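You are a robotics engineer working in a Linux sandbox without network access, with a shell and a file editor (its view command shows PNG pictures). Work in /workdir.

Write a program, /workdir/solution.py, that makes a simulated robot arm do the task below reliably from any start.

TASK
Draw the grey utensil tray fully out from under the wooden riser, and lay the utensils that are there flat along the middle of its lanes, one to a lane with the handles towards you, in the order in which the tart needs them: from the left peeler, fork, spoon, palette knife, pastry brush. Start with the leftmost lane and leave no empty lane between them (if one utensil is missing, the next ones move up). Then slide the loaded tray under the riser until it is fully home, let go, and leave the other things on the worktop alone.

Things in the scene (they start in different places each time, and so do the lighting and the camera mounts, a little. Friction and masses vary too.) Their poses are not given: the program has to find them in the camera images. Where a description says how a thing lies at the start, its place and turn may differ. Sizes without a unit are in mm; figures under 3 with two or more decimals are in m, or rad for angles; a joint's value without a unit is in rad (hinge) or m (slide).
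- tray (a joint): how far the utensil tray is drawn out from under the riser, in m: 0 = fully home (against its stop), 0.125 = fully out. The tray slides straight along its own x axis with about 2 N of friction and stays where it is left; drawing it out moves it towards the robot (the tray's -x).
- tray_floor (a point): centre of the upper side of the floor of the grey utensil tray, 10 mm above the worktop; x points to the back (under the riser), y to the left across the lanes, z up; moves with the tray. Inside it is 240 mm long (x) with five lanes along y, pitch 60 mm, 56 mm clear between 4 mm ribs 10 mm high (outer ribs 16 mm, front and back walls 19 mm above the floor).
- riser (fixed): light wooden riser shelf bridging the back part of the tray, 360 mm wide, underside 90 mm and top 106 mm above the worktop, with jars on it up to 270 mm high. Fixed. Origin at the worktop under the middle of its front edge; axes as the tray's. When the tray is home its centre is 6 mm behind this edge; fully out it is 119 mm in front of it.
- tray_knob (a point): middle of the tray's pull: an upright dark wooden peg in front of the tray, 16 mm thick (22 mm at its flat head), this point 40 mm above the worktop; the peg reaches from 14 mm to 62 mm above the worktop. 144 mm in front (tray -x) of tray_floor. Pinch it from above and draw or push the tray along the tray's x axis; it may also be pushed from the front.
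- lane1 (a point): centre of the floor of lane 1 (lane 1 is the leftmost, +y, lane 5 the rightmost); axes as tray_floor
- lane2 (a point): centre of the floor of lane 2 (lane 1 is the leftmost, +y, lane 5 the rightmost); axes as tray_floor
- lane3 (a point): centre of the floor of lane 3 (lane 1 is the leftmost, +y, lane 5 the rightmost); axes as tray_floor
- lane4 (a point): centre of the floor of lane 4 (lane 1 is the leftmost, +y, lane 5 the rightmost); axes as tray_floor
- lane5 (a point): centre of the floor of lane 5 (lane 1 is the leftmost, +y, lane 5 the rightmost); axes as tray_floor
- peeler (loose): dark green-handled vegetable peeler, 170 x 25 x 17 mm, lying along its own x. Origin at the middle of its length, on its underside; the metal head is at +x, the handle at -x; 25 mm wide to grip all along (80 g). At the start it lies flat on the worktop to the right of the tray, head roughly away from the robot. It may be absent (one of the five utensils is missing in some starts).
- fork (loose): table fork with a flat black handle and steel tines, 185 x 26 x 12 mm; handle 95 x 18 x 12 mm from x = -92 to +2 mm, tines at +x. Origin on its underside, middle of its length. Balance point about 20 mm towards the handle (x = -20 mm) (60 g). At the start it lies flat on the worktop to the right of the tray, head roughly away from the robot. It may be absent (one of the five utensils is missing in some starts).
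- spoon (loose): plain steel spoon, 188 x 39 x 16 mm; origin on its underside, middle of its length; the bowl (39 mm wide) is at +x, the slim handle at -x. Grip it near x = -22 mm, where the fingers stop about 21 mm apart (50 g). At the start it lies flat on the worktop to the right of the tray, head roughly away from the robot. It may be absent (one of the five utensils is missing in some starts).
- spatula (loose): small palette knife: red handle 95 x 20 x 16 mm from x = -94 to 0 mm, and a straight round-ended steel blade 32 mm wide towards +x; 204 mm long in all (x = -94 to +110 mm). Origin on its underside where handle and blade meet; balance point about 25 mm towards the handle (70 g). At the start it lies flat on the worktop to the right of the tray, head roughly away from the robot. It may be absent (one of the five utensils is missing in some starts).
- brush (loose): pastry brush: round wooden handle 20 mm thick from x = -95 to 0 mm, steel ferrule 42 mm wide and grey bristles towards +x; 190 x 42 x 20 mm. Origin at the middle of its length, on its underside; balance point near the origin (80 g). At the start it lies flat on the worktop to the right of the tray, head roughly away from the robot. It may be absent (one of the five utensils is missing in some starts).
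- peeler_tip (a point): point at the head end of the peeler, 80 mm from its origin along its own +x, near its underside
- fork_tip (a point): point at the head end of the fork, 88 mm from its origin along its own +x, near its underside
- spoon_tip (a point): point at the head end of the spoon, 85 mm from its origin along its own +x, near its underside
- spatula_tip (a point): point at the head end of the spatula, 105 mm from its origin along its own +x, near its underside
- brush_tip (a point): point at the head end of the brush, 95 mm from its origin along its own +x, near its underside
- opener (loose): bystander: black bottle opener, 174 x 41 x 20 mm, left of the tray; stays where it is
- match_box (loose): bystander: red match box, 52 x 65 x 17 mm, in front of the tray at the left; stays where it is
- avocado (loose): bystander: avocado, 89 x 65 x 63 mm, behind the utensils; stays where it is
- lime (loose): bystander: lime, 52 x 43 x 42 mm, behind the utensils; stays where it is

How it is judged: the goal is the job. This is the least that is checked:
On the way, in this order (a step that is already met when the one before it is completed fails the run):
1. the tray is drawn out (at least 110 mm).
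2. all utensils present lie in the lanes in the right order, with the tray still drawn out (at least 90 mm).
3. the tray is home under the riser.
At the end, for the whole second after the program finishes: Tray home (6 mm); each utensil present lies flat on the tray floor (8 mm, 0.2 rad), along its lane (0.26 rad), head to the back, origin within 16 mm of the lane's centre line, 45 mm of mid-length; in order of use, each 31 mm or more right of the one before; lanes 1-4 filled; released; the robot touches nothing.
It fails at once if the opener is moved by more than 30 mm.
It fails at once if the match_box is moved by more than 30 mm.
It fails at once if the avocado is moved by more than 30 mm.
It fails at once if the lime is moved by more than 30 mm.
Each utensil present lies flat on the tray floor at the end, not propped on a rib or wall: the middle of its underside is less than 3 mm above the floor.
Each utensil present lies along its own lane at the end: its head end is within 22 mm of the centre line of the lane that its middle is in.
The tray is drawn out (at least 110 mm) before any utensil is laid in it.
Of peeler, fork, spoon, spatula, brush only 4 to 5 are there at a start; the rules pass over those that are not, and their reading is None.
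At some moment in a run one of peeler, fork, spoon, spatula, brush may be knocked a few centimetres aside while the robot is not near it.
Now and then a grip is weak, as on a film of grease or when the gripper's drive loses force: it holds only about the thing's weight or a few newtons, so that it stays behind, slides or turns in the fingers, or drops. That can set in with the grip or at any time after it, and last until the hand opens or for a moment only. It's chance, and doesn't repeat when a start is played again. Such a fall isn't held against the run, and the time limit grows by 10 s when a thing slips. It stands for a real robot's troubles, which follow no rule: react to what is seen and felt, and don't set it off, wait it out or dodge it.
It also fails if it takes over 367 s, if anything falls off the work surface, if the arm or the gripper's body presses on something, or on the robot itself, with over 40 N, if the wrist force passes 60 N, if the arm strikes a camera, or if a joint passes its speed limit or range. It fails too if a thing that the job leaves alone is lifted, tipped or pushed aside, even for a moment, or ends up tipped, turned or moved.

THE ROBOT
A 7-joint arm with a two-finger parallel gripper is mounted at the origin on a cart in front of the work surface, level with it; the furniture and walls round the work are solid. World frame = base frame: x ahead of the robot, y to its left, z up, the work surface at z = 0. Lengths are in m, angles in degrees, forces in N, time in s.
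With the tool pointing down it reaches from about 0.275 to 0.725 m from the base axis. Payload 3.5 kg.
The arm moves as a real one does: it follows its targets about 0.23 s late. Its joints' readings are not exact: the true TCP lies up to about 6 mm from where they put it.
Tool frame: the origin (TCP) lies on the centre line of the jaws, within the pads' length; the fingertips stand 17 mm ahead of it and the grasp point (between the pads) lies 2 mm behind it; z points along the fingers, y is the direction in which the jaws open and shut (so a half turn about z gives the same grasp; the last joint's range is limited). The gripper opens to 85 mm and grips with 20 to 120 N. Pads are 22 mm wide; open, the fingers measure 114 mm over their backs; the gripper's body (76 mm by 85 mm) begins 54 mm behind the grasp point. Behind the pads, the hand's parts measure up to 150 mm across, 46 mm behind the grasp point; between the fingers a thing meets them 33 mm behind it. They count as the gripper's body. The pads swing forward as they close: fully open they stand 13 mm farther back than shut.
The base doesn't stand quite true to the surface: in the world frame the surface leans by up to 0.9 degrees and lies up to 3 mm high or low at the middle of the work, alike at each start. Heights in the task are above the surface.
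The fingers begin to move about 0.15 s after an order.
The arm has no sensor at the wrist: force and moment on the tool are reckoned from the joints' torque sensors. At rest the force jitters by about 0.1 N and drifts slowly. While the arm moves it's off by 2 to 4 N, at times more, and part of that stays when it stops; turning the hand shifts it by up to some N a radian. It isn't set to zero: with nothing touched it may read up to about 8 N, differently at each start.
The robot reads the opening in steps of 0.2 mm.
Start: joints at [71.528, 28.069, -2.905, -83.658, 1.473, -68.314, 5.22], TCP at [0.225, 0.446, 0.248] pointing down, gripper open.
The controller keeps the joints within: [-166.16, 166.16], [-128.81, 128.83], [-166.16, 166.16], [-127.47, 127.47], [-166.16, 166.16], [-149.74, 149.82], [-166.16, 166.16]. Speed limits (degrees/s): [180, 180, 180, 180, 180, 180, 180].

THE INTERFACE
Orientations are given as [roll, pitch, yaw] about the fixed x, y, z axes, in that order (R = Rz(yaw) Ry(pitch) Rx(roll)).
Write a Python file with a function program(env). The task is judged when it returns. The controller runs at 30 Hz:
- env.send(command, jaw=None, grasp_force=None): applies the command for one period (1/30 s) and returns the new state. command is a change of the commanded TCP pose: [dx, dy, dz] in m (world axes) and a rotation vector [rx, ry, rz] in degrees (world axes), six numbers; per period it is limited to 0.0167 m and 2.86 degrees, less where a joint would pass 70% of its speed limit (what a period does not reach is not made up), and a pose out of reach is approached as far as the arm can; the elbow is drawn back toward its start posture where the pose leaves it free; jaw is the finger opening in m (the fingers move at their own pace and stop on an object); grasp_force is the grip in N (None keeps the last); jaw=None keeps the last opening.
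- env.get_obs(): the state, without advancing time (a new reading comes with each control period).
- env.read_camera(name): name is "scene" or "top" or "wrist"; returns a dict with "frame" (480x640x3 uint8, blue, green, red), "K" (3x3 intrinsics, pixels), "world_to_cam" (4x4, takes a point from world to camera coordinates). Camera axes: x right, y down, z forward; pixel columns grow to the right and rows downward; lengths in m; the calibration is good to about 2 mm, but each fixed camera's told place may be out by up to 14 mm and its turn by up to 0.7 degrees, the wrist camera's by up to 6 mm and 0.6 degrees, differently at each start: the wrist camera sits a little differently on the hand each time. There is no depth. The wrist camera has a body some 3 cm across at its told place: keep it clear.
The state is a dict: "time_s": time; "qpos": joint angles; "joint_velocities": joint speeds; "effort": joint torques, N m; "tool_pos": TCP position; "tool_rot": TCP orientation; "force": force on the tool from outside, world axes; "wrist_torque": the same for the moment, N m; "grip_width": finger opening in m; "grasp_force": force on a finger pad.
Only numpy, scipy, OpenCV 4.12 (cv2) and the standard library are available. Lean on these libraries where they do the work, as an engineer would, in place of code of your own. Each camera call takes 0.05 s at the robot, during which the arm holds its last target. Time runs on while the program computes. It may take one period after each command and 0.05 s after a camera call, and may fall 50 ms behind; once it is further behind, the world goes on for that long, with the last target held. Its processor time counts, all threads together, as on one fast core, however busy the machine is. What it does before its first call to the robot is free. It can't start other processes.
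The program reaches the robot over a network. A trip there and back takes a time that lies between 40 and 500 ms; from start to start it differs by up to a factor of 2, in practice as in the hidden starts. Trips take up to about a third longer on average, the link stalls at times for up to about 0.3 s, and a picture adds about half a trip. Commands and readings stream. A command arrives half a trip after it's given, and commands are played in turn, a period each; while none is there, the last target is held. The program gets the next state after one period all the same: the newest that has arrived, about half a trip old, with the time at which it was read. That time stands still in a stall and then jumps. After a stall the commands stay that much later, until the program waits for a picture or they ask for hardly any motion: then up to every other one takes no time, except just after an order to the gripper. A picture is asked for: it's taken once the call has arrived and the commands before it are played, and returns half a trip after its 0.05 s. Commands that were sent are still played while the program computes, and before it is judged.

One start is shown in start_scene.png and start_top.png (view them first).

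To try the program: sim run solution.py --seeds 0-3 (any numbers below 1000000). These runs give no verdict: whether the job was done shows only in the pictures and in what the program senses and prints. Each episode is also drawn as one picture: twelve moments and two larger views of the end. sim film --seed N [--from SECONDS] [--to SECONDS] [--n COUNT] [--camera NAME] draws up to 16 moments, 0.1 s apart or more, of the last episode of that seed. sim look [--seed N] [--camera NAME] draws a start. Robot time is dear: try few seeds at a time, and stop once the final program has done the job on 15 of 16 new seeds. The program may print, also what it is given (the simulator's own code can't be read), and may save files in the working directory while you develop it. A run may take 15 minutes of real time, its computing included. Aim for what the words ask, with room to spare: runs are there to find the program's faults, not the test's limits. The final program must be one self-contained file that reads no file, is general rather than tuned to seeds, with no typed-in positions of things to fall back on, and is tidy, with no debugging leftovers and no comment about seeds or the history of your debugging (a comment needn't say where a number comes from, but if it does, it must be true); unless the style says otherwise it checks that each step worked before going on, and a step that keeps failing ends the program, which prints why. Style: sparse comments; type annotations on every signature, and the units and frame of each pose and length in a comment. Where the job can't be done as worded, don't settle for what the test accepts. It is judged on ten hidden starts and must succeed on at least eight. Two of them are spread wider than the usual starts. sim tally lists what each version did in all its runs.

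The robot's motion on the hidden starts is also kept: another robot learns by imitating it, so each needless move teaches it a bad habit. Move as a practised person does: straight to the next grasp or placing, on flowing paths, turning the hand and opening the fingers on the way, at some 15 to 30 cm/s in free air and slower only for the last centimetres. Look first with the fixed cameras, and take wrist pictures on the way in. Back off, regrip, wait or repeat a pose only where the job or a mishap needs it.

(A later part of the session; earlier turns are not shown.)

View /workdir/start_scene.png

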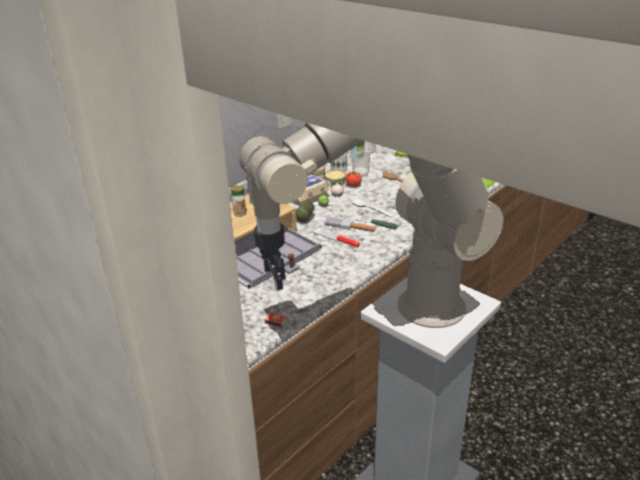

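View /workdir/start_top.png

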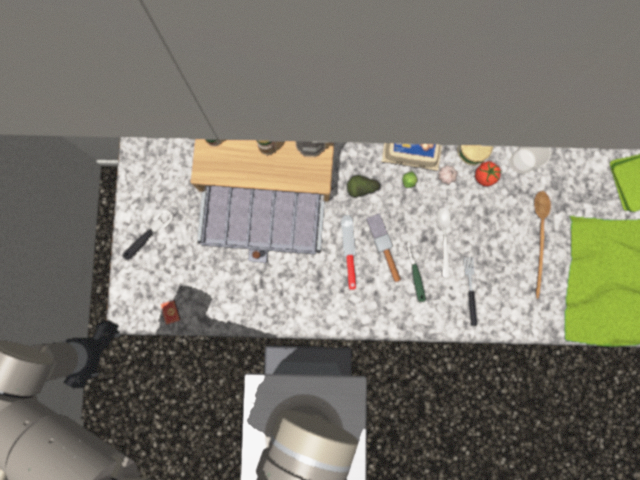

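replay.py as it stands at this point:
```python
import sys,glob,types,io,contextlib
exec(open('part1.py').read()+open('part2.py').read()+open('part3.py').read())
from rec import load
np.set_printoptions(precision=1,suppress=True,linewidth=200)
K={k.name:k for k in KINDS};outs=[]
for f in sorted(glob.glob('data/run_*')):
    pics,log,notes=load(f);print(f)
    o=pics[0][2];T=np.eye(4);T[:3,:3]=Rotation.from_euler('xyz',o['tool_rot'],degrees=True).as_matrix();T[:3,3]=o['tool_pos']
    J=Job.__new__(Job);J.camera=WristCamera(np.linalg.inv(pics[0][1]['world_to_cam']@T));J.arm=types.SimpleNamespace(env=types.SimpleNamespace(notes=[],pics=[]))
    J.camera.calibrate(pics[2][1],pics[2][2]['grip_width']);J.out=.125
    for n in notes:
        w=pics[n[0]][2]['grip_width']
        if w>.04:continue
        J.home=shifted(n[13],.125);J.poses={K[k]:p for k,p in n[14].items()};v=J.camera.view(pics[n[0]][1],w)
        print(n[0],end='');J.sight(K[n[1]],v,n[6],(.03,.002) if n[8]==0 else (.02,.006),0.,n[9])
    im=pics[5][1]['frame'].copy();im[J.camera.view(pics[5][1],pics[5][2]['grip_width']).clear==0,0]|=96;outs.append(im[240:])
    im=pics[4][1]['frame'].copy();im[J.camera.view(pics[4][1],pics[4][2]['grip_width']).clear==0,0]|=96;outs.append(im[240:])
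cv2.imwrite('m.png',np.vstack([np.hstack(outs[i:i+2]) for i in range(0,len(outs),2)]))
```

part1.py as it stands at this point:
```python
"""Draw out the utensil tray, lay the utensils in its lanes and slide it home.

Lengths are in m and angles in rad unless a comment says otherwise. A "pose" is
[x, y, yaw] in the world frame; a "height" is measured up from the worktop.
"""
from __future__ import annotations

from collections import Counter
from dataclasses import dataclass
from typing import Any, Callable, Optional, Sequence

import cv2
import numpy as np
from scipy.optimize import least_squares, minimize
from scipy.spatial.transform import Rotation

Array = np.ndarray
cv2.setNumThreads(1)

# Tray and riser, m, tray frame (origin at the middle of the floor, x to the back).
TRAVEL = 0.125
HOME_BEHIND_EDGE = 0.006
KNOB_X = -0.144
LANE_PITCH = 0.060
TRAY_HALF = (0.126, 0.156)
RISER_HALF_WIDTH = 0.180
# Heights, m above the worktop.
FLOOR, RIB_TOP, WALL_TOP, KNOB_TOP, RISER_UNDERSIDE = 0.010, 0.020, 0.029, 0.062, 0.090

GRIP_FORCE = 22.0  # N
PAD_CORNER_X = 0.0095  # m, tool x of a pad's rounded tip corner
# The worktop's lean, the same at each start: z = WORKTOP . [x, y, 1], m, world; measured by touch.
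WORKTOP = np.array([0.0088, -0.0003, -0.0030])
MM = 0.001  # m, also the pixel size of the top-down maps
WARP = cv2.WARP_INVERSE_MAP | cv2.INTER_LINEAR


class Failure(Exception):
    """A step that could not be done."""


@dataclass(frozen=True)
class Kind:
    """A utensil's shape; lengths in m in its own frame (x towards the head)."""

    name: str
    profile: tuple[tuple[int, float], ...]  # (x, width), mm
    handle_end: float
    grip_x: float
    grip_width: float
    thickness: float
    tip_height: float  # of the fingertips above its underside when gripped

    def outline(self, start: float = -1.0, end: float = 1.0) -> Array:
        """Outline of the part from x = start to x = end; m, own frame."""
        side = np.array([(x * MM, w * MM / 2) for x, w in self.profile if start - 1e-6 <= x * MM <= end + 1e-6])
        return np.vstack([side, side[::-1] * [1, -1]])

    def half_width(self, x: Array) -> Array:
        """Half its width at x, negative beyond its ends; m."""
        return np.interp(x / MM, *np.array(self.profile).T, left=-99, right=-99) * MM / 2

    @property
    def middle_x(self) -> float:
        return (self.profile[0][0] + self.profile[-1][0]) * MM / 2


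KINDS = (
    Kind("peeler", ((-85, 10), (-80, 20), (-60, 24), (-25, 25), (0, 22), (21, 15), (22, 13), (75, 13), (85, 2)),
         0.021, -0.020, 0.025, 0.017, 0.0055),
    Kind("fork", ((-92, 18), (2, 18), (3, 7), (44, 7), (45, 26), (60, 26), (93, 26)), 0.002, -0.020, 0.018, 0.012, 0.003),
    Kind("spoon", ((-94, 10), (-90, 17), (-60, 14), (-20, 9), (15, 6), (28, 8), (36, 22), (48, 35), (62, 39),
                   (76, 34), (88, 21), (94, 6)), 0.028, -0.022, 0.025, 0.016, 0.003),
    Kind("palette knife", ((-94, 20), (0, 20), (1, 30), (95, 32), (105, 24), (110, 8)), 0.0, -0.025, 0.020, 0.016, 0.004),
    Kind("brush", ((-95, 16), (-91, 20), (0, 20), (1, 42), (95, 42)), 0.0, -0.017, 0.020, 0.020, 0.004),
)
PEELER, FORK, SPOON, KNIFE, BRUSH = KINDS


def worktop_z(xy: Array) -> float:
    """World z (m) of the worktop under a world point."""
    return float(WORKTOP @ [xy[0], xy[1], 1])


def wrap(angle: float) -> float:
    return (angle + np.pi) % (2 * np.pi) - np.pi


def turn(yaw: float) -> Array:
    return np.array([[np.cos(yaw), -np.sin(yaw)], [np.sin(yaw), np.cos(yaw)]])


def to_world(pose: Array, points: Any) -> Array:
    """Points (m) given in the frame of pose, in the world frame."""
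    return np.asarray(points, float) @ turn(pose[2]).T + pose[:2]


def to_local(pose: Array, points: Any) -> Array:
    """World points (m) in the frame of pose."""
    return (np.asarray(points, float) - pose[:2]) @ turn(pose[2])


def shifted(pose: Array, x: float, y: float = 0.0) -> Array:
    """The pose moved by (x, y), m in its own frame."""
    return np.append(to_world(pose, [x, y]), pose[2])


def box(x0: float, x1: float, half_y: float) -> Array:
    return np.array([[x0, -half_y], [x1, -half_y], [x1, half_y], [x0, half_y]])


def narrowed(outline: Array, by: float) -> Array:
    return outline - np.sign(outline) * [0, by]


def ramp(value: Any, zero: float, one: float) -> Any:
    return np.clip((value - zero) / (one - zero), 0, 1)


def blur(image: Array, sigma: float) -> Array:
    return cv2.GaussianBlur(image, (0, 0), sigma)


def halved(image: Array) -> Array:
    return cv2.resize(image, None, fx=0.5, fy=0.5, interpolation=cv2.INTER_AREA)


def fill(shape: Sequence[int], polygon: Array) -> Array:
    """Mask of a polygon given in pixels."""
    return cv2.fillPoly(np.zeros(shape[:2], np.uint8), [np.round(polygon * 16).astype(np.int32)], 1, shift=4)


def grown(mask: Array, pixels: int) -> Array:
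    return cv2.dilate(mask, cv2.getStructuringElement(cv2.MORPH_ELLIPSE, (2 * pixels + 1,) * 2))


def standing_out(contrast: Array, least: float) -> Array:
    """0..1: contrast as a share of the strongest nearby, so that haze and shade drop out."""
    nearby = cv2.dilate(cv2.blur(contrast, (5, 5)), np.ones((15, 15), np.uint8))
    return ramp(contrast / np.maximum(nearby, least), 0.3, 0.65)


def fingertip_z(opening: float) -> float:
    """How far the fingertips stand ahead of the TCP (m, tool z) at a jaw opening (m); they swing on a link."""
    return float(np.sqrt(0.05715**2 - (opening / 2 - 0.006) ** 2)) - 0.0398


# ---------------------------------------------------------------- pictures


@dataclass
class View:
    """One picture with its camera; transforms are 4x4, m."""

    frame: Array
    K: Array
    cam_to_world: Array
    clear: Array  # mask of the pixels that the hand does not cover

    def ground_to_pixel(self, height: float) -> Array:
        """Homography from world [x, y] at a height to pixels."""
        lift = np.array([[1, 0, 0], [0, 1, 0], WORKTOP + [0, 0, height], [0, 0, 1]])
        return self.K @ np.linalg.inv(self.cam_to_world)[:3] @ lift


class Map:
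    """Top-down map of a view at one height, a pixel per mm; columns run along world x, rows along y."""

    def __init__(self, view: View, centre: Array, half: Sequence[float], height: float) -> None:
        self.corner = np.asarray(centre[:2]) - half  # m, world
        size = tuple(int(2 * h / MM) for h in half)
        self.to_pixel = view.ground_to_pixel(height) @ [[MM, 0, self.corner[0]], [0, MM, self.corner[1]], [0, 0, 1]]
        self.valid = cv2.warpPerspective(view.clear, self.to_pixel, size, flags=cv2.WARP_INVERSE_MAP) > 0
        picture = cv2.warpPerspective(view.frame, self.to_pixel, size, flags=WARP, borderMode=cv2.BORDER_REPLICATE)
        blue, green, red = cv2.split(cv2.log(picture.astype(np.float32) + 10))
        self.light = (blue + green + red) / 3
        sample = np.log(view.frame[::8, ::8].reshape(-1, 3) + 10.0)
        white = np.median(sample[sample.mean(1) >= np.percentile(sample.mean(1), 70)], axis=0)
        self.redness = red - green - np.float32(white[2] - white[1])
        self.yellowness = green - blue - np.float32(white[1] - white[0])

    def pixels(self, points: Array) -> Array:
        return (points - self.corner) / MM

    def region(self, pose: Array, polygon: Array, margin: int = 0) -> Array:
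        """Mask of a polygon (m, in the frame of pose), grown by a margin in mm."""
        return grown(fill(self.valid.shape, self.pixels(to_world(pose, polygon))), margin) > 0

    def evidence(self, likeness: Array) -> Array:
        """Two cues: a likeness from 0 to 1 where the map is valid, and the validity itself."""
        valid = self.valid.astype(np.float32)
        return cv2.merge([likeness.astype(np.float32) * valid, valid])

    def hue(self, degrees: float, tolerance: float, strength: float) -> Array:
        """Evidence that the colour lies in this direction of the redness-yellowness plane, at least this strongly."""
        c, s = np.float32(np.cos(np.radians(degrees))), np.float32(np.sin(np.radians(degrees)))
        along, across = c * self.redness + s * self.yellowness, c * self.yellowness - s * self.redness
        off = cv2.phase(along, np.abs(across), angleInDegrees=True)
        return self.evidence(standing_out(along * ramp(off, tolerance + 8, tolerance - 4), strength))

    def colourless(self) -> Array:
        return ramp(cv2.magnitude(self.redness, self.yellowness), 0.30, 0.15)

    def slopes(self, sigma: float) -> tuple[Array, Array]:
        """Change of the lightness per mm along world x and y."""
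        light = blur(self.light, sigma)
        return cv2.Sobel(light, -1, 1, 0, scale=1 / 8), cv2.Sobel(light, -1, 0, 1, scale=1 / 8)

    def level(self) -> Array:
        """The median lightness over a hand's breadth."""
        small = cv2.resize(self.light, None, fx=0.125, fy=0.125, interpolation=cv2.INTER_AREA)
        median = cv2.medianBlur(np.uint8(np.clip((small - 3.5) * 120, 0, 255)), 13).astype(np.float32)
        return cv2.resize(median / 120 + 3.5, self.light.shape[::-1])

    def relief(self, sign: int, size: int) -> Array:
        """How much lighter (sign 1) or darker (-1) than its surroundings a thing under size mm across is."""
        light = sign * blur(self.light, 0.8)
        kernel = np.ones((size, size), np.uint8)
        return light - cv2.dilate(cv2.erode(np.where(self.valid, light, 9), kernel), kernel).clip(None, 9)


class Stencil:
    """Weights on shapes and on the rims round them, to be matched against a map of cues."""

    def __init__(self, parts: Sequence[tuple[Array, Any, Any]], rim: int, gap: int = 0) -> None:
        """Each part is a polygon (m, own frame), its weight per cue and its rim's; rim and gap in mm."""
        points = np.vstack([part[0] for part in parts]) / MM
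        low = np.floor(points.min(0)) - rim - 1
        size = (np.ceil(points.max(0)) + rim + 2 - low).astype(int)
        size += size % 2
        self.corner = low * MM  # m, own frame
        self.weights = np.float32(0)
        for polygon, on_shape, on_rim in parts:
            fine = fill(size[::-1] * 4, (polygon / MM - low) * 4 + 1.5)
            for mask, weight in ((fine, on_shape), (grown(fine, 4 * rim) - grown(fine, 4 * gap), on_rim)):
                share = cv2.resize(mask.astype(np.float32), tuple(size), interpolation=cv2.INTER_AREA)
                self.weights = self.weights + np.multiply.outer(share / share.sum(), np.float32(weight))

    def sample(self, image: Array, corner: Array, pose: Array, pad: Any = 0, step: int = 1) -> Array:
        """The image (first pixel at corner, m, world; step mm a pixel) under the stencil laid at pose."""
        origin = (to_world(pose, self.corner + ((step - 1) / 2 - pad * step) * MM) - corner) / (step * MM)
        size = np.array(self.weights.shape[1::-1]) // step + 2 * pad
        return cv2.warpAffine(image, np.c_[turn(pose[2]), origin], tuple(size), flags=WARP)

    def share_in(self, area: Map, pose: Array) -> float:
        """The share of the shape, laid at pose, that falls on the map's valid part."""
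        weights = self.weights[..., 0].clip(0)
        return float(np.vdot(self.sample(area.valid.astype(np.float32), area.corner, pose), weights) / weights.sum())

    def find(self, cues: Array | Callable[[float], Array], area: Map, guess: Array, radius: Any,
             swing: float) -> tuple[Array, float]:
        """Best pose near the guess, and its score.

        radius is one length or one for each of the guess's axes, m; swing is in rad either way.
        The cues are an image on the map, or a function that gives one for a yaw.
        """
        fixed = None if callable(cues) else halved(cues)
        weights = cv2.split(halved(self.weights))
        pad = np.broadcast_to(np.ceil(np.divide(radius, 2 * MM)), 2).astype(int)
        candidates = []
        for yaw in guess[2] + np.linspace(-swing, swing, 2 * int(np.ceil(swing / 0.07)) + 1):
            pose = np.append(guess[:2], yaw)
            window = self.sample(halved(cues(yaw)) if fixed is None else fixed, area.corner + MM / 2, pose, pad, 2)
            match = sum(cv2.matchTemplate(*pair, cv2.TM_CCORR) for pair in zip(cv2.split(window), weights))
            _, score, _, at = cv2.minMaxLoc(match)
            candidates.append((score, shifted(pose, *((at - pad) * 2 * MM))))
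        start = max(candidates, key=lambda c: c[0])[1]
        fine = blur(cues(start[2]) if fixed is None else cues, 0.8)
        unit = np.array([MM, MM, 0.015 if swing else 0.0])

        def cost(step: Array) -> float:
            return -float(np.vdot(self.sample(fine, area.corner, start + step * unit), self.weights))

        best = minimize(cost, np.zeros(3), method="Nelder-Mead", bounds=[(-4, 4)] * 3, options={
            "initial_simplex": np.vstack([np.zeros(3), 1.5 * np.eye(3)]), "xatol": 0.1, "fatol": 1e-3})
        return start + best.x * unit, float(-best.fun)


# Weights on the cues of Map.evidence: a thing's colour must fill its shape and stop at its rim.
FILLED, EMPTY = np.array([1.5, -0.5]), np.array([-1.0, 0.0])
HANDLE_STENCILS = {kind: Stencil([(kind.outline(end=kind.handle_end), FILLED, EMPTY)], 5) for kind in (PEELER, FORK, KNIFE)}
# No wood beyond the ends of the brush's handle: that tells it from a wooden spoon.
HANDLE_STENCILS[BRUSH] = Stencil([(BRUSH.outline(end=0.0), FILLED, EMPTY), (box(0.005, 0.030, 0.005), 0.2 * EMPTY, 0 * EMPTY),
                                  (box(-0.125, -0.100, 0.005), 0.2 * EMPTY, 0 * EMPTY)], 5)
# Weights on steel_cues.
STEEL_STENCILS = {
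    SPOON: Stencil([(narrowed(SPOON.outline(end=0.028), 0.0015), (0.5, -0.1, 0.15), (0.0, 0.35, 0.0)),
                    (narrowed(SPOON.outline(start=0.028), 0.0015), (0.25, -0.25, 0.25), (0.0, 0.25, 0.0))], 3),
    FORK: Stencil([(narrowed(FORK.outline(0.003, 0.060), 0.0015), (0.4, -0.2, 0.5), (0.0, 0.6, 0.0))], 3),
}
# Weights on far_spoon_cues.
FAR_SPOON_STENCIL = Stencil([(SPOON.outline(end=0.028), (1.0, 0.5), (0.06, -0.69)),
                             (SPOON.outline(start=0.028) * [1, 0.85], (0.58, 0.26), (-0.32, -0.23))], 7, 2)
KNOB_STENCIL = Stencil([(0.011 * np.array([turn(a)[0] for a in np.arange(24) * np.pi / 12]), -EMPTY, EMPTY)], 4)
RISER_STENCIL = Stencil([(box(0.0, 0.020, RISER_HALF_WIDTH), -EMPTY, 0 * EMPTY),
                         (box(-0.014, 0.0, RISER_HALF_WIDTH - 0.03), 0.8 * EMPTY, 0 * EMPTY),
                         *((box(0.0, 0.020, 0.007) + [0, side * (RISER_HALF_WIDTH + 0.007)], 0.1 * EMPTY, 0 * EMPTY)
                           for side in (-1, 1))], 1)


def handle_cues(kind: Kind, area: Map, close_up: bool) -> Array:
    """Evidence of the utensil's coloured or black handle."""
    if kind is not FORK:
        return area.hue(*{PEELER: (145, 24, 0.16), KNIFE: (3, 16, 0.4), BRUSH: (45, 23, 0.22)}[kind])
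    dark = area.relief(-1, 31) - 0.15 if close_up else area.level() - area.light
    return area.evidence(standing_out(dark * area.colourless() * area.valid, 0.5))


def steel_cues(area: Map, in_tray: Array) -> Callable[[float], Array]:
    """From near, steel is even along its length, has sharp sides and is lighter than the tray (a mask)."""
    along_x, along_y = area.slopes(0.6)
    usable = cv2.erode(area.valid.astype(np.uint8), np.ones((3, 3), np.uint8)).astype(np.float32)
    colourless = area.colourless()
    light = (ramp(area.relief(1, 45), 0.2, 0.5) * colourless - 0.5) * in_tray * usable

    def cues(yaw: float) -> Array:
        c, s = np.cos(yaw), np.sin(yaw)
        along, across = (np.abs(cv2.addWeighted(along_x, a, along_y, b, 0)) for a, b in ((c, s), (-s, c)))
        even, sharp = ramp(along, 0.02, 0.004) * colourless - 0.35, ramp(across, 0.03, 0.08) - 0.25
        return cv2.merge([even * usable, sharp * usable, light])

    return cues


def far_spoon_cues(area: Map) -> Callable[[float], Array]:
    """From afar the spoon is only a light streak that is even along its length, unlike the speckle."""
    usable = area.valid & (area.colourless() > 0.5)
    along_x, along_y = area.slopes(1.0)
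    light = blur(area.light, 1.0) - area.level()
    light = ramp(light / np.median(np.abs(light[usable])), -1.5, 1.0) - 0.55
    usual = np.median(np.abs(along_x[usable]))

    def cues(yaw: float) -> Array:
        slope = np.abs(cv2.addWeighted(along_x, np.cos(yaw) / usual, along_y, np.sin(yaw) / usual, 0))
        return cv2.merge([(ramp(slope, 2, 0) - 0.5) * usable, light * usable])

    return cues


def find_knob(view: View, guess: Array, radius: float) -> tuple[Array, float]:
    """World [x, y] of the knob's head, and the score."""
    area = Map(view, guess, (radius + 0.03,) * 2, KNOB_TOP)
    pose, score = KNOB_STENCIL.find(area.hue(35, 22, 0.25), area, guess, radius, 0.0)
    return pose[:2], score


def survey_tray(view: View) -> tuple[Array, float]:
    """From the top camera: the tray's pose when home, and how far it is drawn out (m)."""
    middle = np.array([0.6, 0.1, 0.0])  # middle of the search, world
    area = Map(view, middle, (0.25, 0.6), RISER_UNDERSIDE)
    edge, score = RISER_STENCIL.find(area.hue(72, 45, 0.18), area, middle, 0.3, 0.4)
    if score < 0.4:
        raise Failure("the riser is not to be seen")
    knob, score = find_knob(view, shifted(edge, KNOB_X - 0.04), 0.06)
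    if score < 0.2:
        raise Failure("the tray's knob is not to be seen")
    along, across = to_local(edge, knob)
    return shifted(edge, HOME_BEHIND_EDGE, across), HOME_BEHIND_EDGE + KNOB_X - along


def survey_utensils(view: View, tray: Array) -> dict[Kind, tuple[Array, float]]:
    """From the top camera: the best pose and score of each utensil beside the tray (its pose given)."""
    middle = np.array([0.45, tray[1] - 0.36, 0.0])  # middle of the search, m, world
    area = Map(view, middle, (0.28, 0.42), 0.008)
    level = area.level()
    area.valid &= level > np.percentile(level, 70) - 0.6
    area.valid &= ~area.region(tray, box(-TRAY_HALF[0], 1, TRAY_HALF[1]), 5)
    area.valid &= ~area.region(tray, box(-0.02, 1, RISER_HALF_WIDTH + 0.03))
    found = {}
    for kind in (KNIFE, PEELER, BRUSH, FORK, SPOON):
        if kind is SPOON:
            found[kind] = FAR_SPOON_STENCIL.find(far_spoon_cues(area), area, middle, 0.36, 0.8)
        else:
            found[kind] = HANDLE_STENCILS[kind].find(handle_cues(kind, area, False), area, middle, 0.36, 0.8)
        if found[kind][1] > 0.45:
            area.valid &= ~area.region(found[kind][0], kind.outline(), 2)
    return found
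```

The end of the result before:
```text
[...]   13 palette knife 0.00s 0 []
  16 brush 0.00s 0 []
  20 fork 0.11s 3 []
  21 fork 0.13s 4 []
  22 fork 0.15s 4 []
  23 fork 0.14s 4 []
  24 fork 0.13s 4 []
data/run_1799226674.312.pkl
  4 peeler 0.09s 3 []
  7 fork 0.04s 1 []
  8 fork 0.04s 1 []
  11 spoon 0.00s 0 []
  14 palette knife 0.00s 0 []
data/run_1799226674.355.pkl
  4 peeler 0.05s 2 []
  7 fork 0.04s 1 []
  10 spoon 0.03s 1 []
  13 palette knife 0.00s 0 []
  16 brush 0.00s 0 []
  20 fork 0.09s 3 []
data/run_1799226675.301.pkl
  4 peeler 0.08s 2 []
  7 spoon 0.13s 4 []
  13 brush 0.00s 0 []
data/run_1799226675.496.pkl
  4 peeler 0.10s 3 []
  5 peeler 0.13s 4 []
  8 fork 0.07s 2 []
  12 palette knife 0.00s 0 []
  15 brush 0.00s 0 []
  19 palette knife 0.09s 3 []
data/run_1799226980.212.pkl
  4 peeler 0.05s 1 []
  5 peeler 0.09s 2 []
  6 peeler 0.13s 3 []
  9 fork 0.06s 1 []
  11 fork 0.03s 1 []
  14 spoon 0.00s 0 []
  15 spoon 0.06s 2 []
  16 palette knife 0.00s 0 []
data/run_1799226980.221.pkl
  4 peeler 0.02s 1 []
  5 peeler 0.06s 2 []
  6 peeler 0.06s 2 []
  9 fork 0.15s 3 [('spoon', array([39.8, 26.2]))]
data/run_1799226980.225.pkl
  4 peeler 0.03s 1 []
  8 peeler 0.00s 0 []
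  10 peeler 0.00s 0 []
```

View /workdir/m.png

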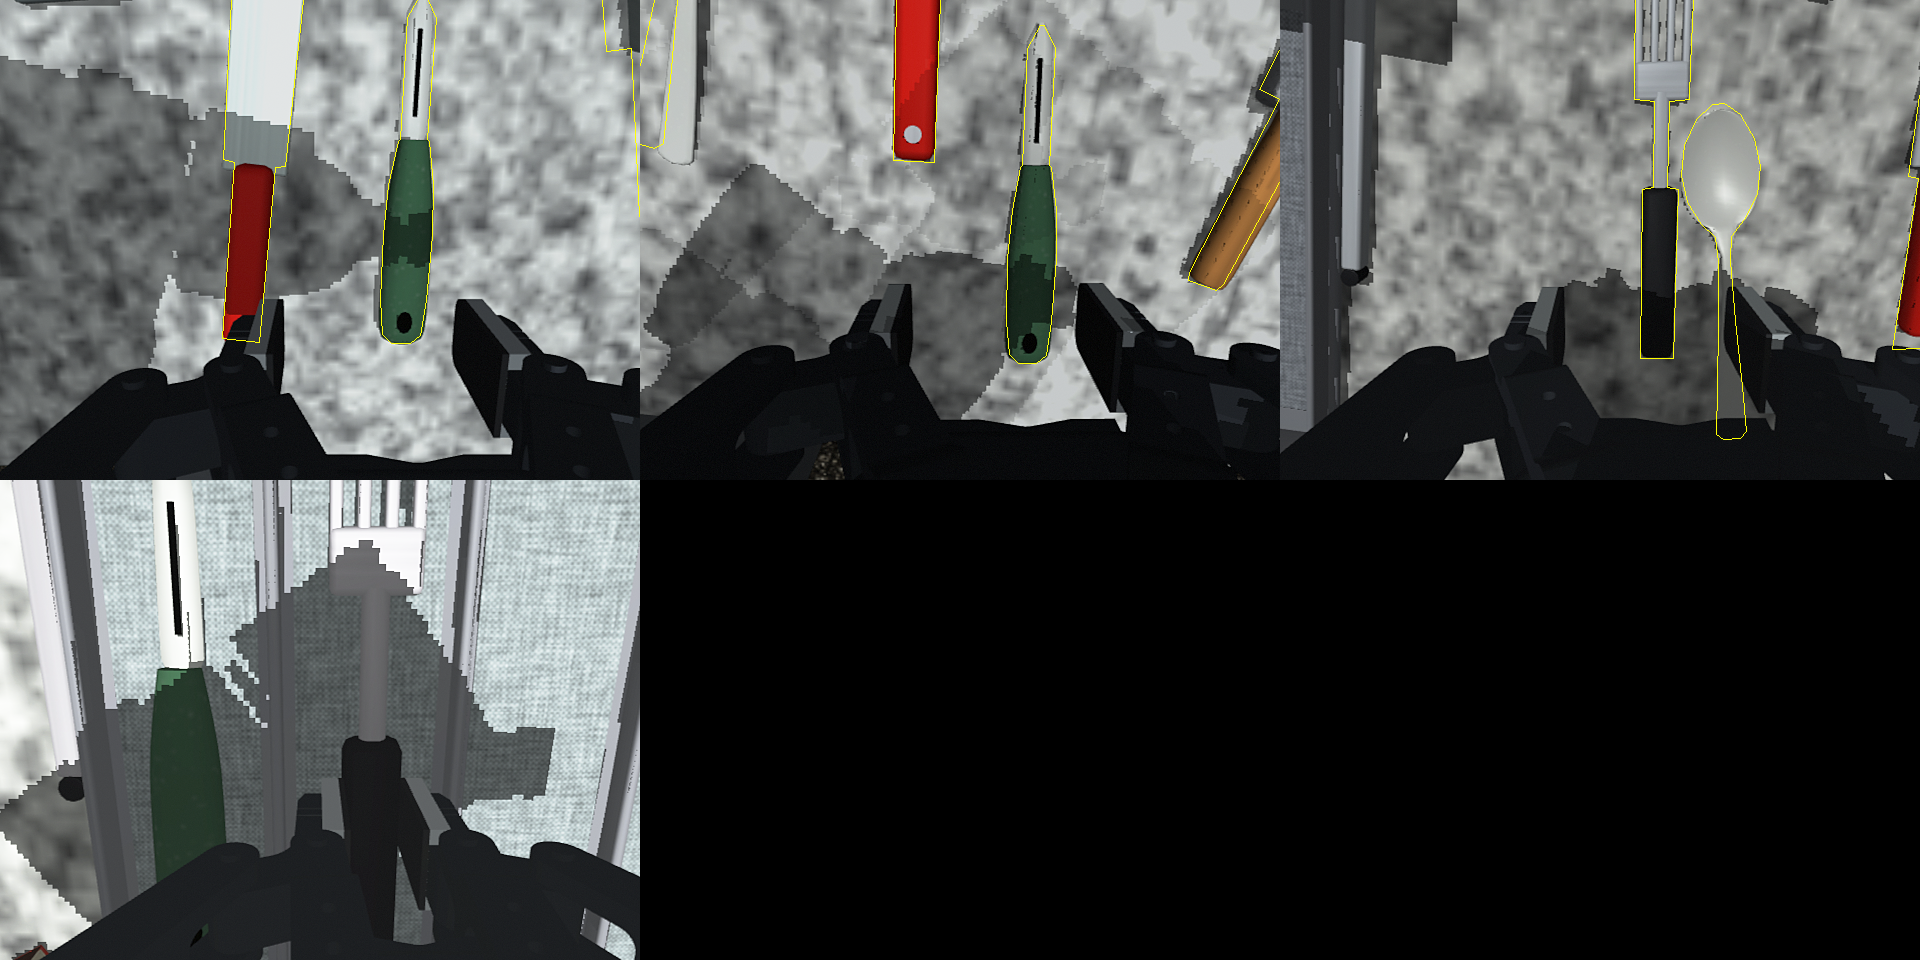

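```bash
cd /workdir && python3 - <<'E'
s=open('part1.py').read()
old=s[s.index("STEEL_STENCILS = {"):s.index("# Weights on far_spoon_cues.")]
new='''STEEL_STENCILS = {
    SPOON: Stencil([(narrowed(SPOON.outline(end=0.028), 0.0015), (0.5, -0.1, 0.15, 0), (0, 0.35, 0, 0)),
                    (narrowed(SPOON.outline(start=0.028), 0.0015), (0.25, -0.25, 0.25, 0), (0, 0.25, 0, 0))], 3),
    FORK: Stencil([(narrowed(FORK.outline(0.003, 0.060), 0.0015), (0.4, -0.2, 0.5, 0), (0, 0.6, 0, 0)),
                   (box(0.001, 0.004, 0.008), (0, 0, 0, 0.4), (0, 0, 0, 0))], 3),
}
'''
s=s.replace(old,new)
old=s[s.index("def steel_cues"):s.index("def far_spoon_cues")]
new='''def steel_cues(area: Map, in_tray: Array) -> Callable[[float], Array]:
    """From near, steel is even along its length, has sharp sides and is lighter than the tray (a mask).

    The fourth cue is the step from a dark handle up to the steel.
    """
    along_x, along_y = area.slopes(0.6)
    usable = cv2.erode(area.valid.astype(np.uint8), np.ones((3, 3), np.uint8)).astype(np.float32)
    colourless = area.colourless()
    light = (ramp(area.relief(1, 45), 0.2, 0.5) * colourless - 0.5) * in_tray * usable

    def cues(yaw: float) -> Array:
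        c, s = np.cos(yaw), np.sin(yaw)
        along, across = (cv2.addWeighted(along_x, a, along_y, b, 0) for a, b in ((c, s), (-s, c)))
        even, sharp = ramp(abs(along), 0.02, 0.004) * colourless - 0.35, ramp(abs(across), 0.03, 0.08) - 0.25
        return cv2.merge([even * usable, sharp * usable, light, ramp(along, 0.06, 0.15) * usable])

    return cues


'''
s=s.replace(old,new)
open('part1.py','w').write(s)
E
OPENBLAS_NUM_THREADS=1 python3 replay.py | grep -E 'fork|data'
```

```text
data/run_1799225413.501.pkl
8    sight fork d=[-0.5  0.1] dyaw=0.0 score 0.91 share 1.00 True
9    sight fork d=[-0.3 -0.2] dyaw=0.0 score 0.94 share 1.00 True
data/run_1799225413.528.pkl
8    sight fork d=[1. 0.] dyaw=0.0 score 0.38 share 1.00 True
9    sight fork d=[ 1.  -0.3] dyaw=0.0 score 0.36 share 1.00 True
data/run_1799225628.601.pkl
14    sight fork d=[-1.   0.1] dyaw=0.0 score 0.99 share 1.00 True
15    sight fork d=[9.1 0.1] dyaw=0.0 score 0.95 share 1.00 True
data/run_1799225628.646.pkl
9    sight fork d=[ 0.3 -0. ] dyaw=0.0 score 0.90 share 1.00 True
10    sight fork d=[ 9.6 -0.1] dyaw=0.0 score 0.90 share 1.00 True
data/run_1799225628.657.pkl
8    sight fork d=[ 1.  -0.9] dyaw=0.0 score 0.98 share 1.00 True
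9    sight fork d=[-24.   -2.8] dyaw=0.0 score 1.12 share 0.09 False
data/run_1799225628.936.pkl
8    sight fork d=[-1.   0.2] dyaw=0.0 score 1.06 share 1.00 True
9    sight fork d=[-1.   0.2] dyaw=0.0 score 0.97 share 1.00 True
data/run_1799226674.312.pkl
9    sight fork d=[ 1.  -0.9] dyaw=0.0 score 1.00 share 1.00 True
10    sight fork d=[ 1.  -0.8] dyaw=0.0 score 0.96 share 1.00 True
data/run_1799226674.355.pkl
8    sight fork d=[-1.   0.2] dyaw=0.0 score 1.06 share 1.00 True
9    sight fork d=[-1.   0.2] dyaw=0.0 score 0.98 share 1.00 True
21    sight fork d=[29.   0.7] dyaw=0.0 score 0.41 share 1.00 True
22    sight fork d=[-0.9  0.8] dyaw=0.0 score 0.57 share 1.00 True
data/run_1799226675.301.pkl
data/run_1799226675.496.pkl
9    sight fork d=[ 1.5 -0.2] dyaw=0.0 score 0.99 share 1.00 True
10    sight fork d=[1.6 0.1] dyaw=0.0 score 0.97 share 1.00 True
data/run_1799226980.212.pkl
10    sight fork d=[-23.5 -10.4] dyaw=0.0 score -0.19 share 1.00 False
12    sight fork d=[ 0.7 -0.1] dyaw=0.0 score 0.44 share 0.86 True
13    sight fork d=[-0.6  0. ] dyaw=0.0 score 0.57 share 1.00 True
data/run_1799226980.221.pkl
data/run_1799226980.225.pkl
```

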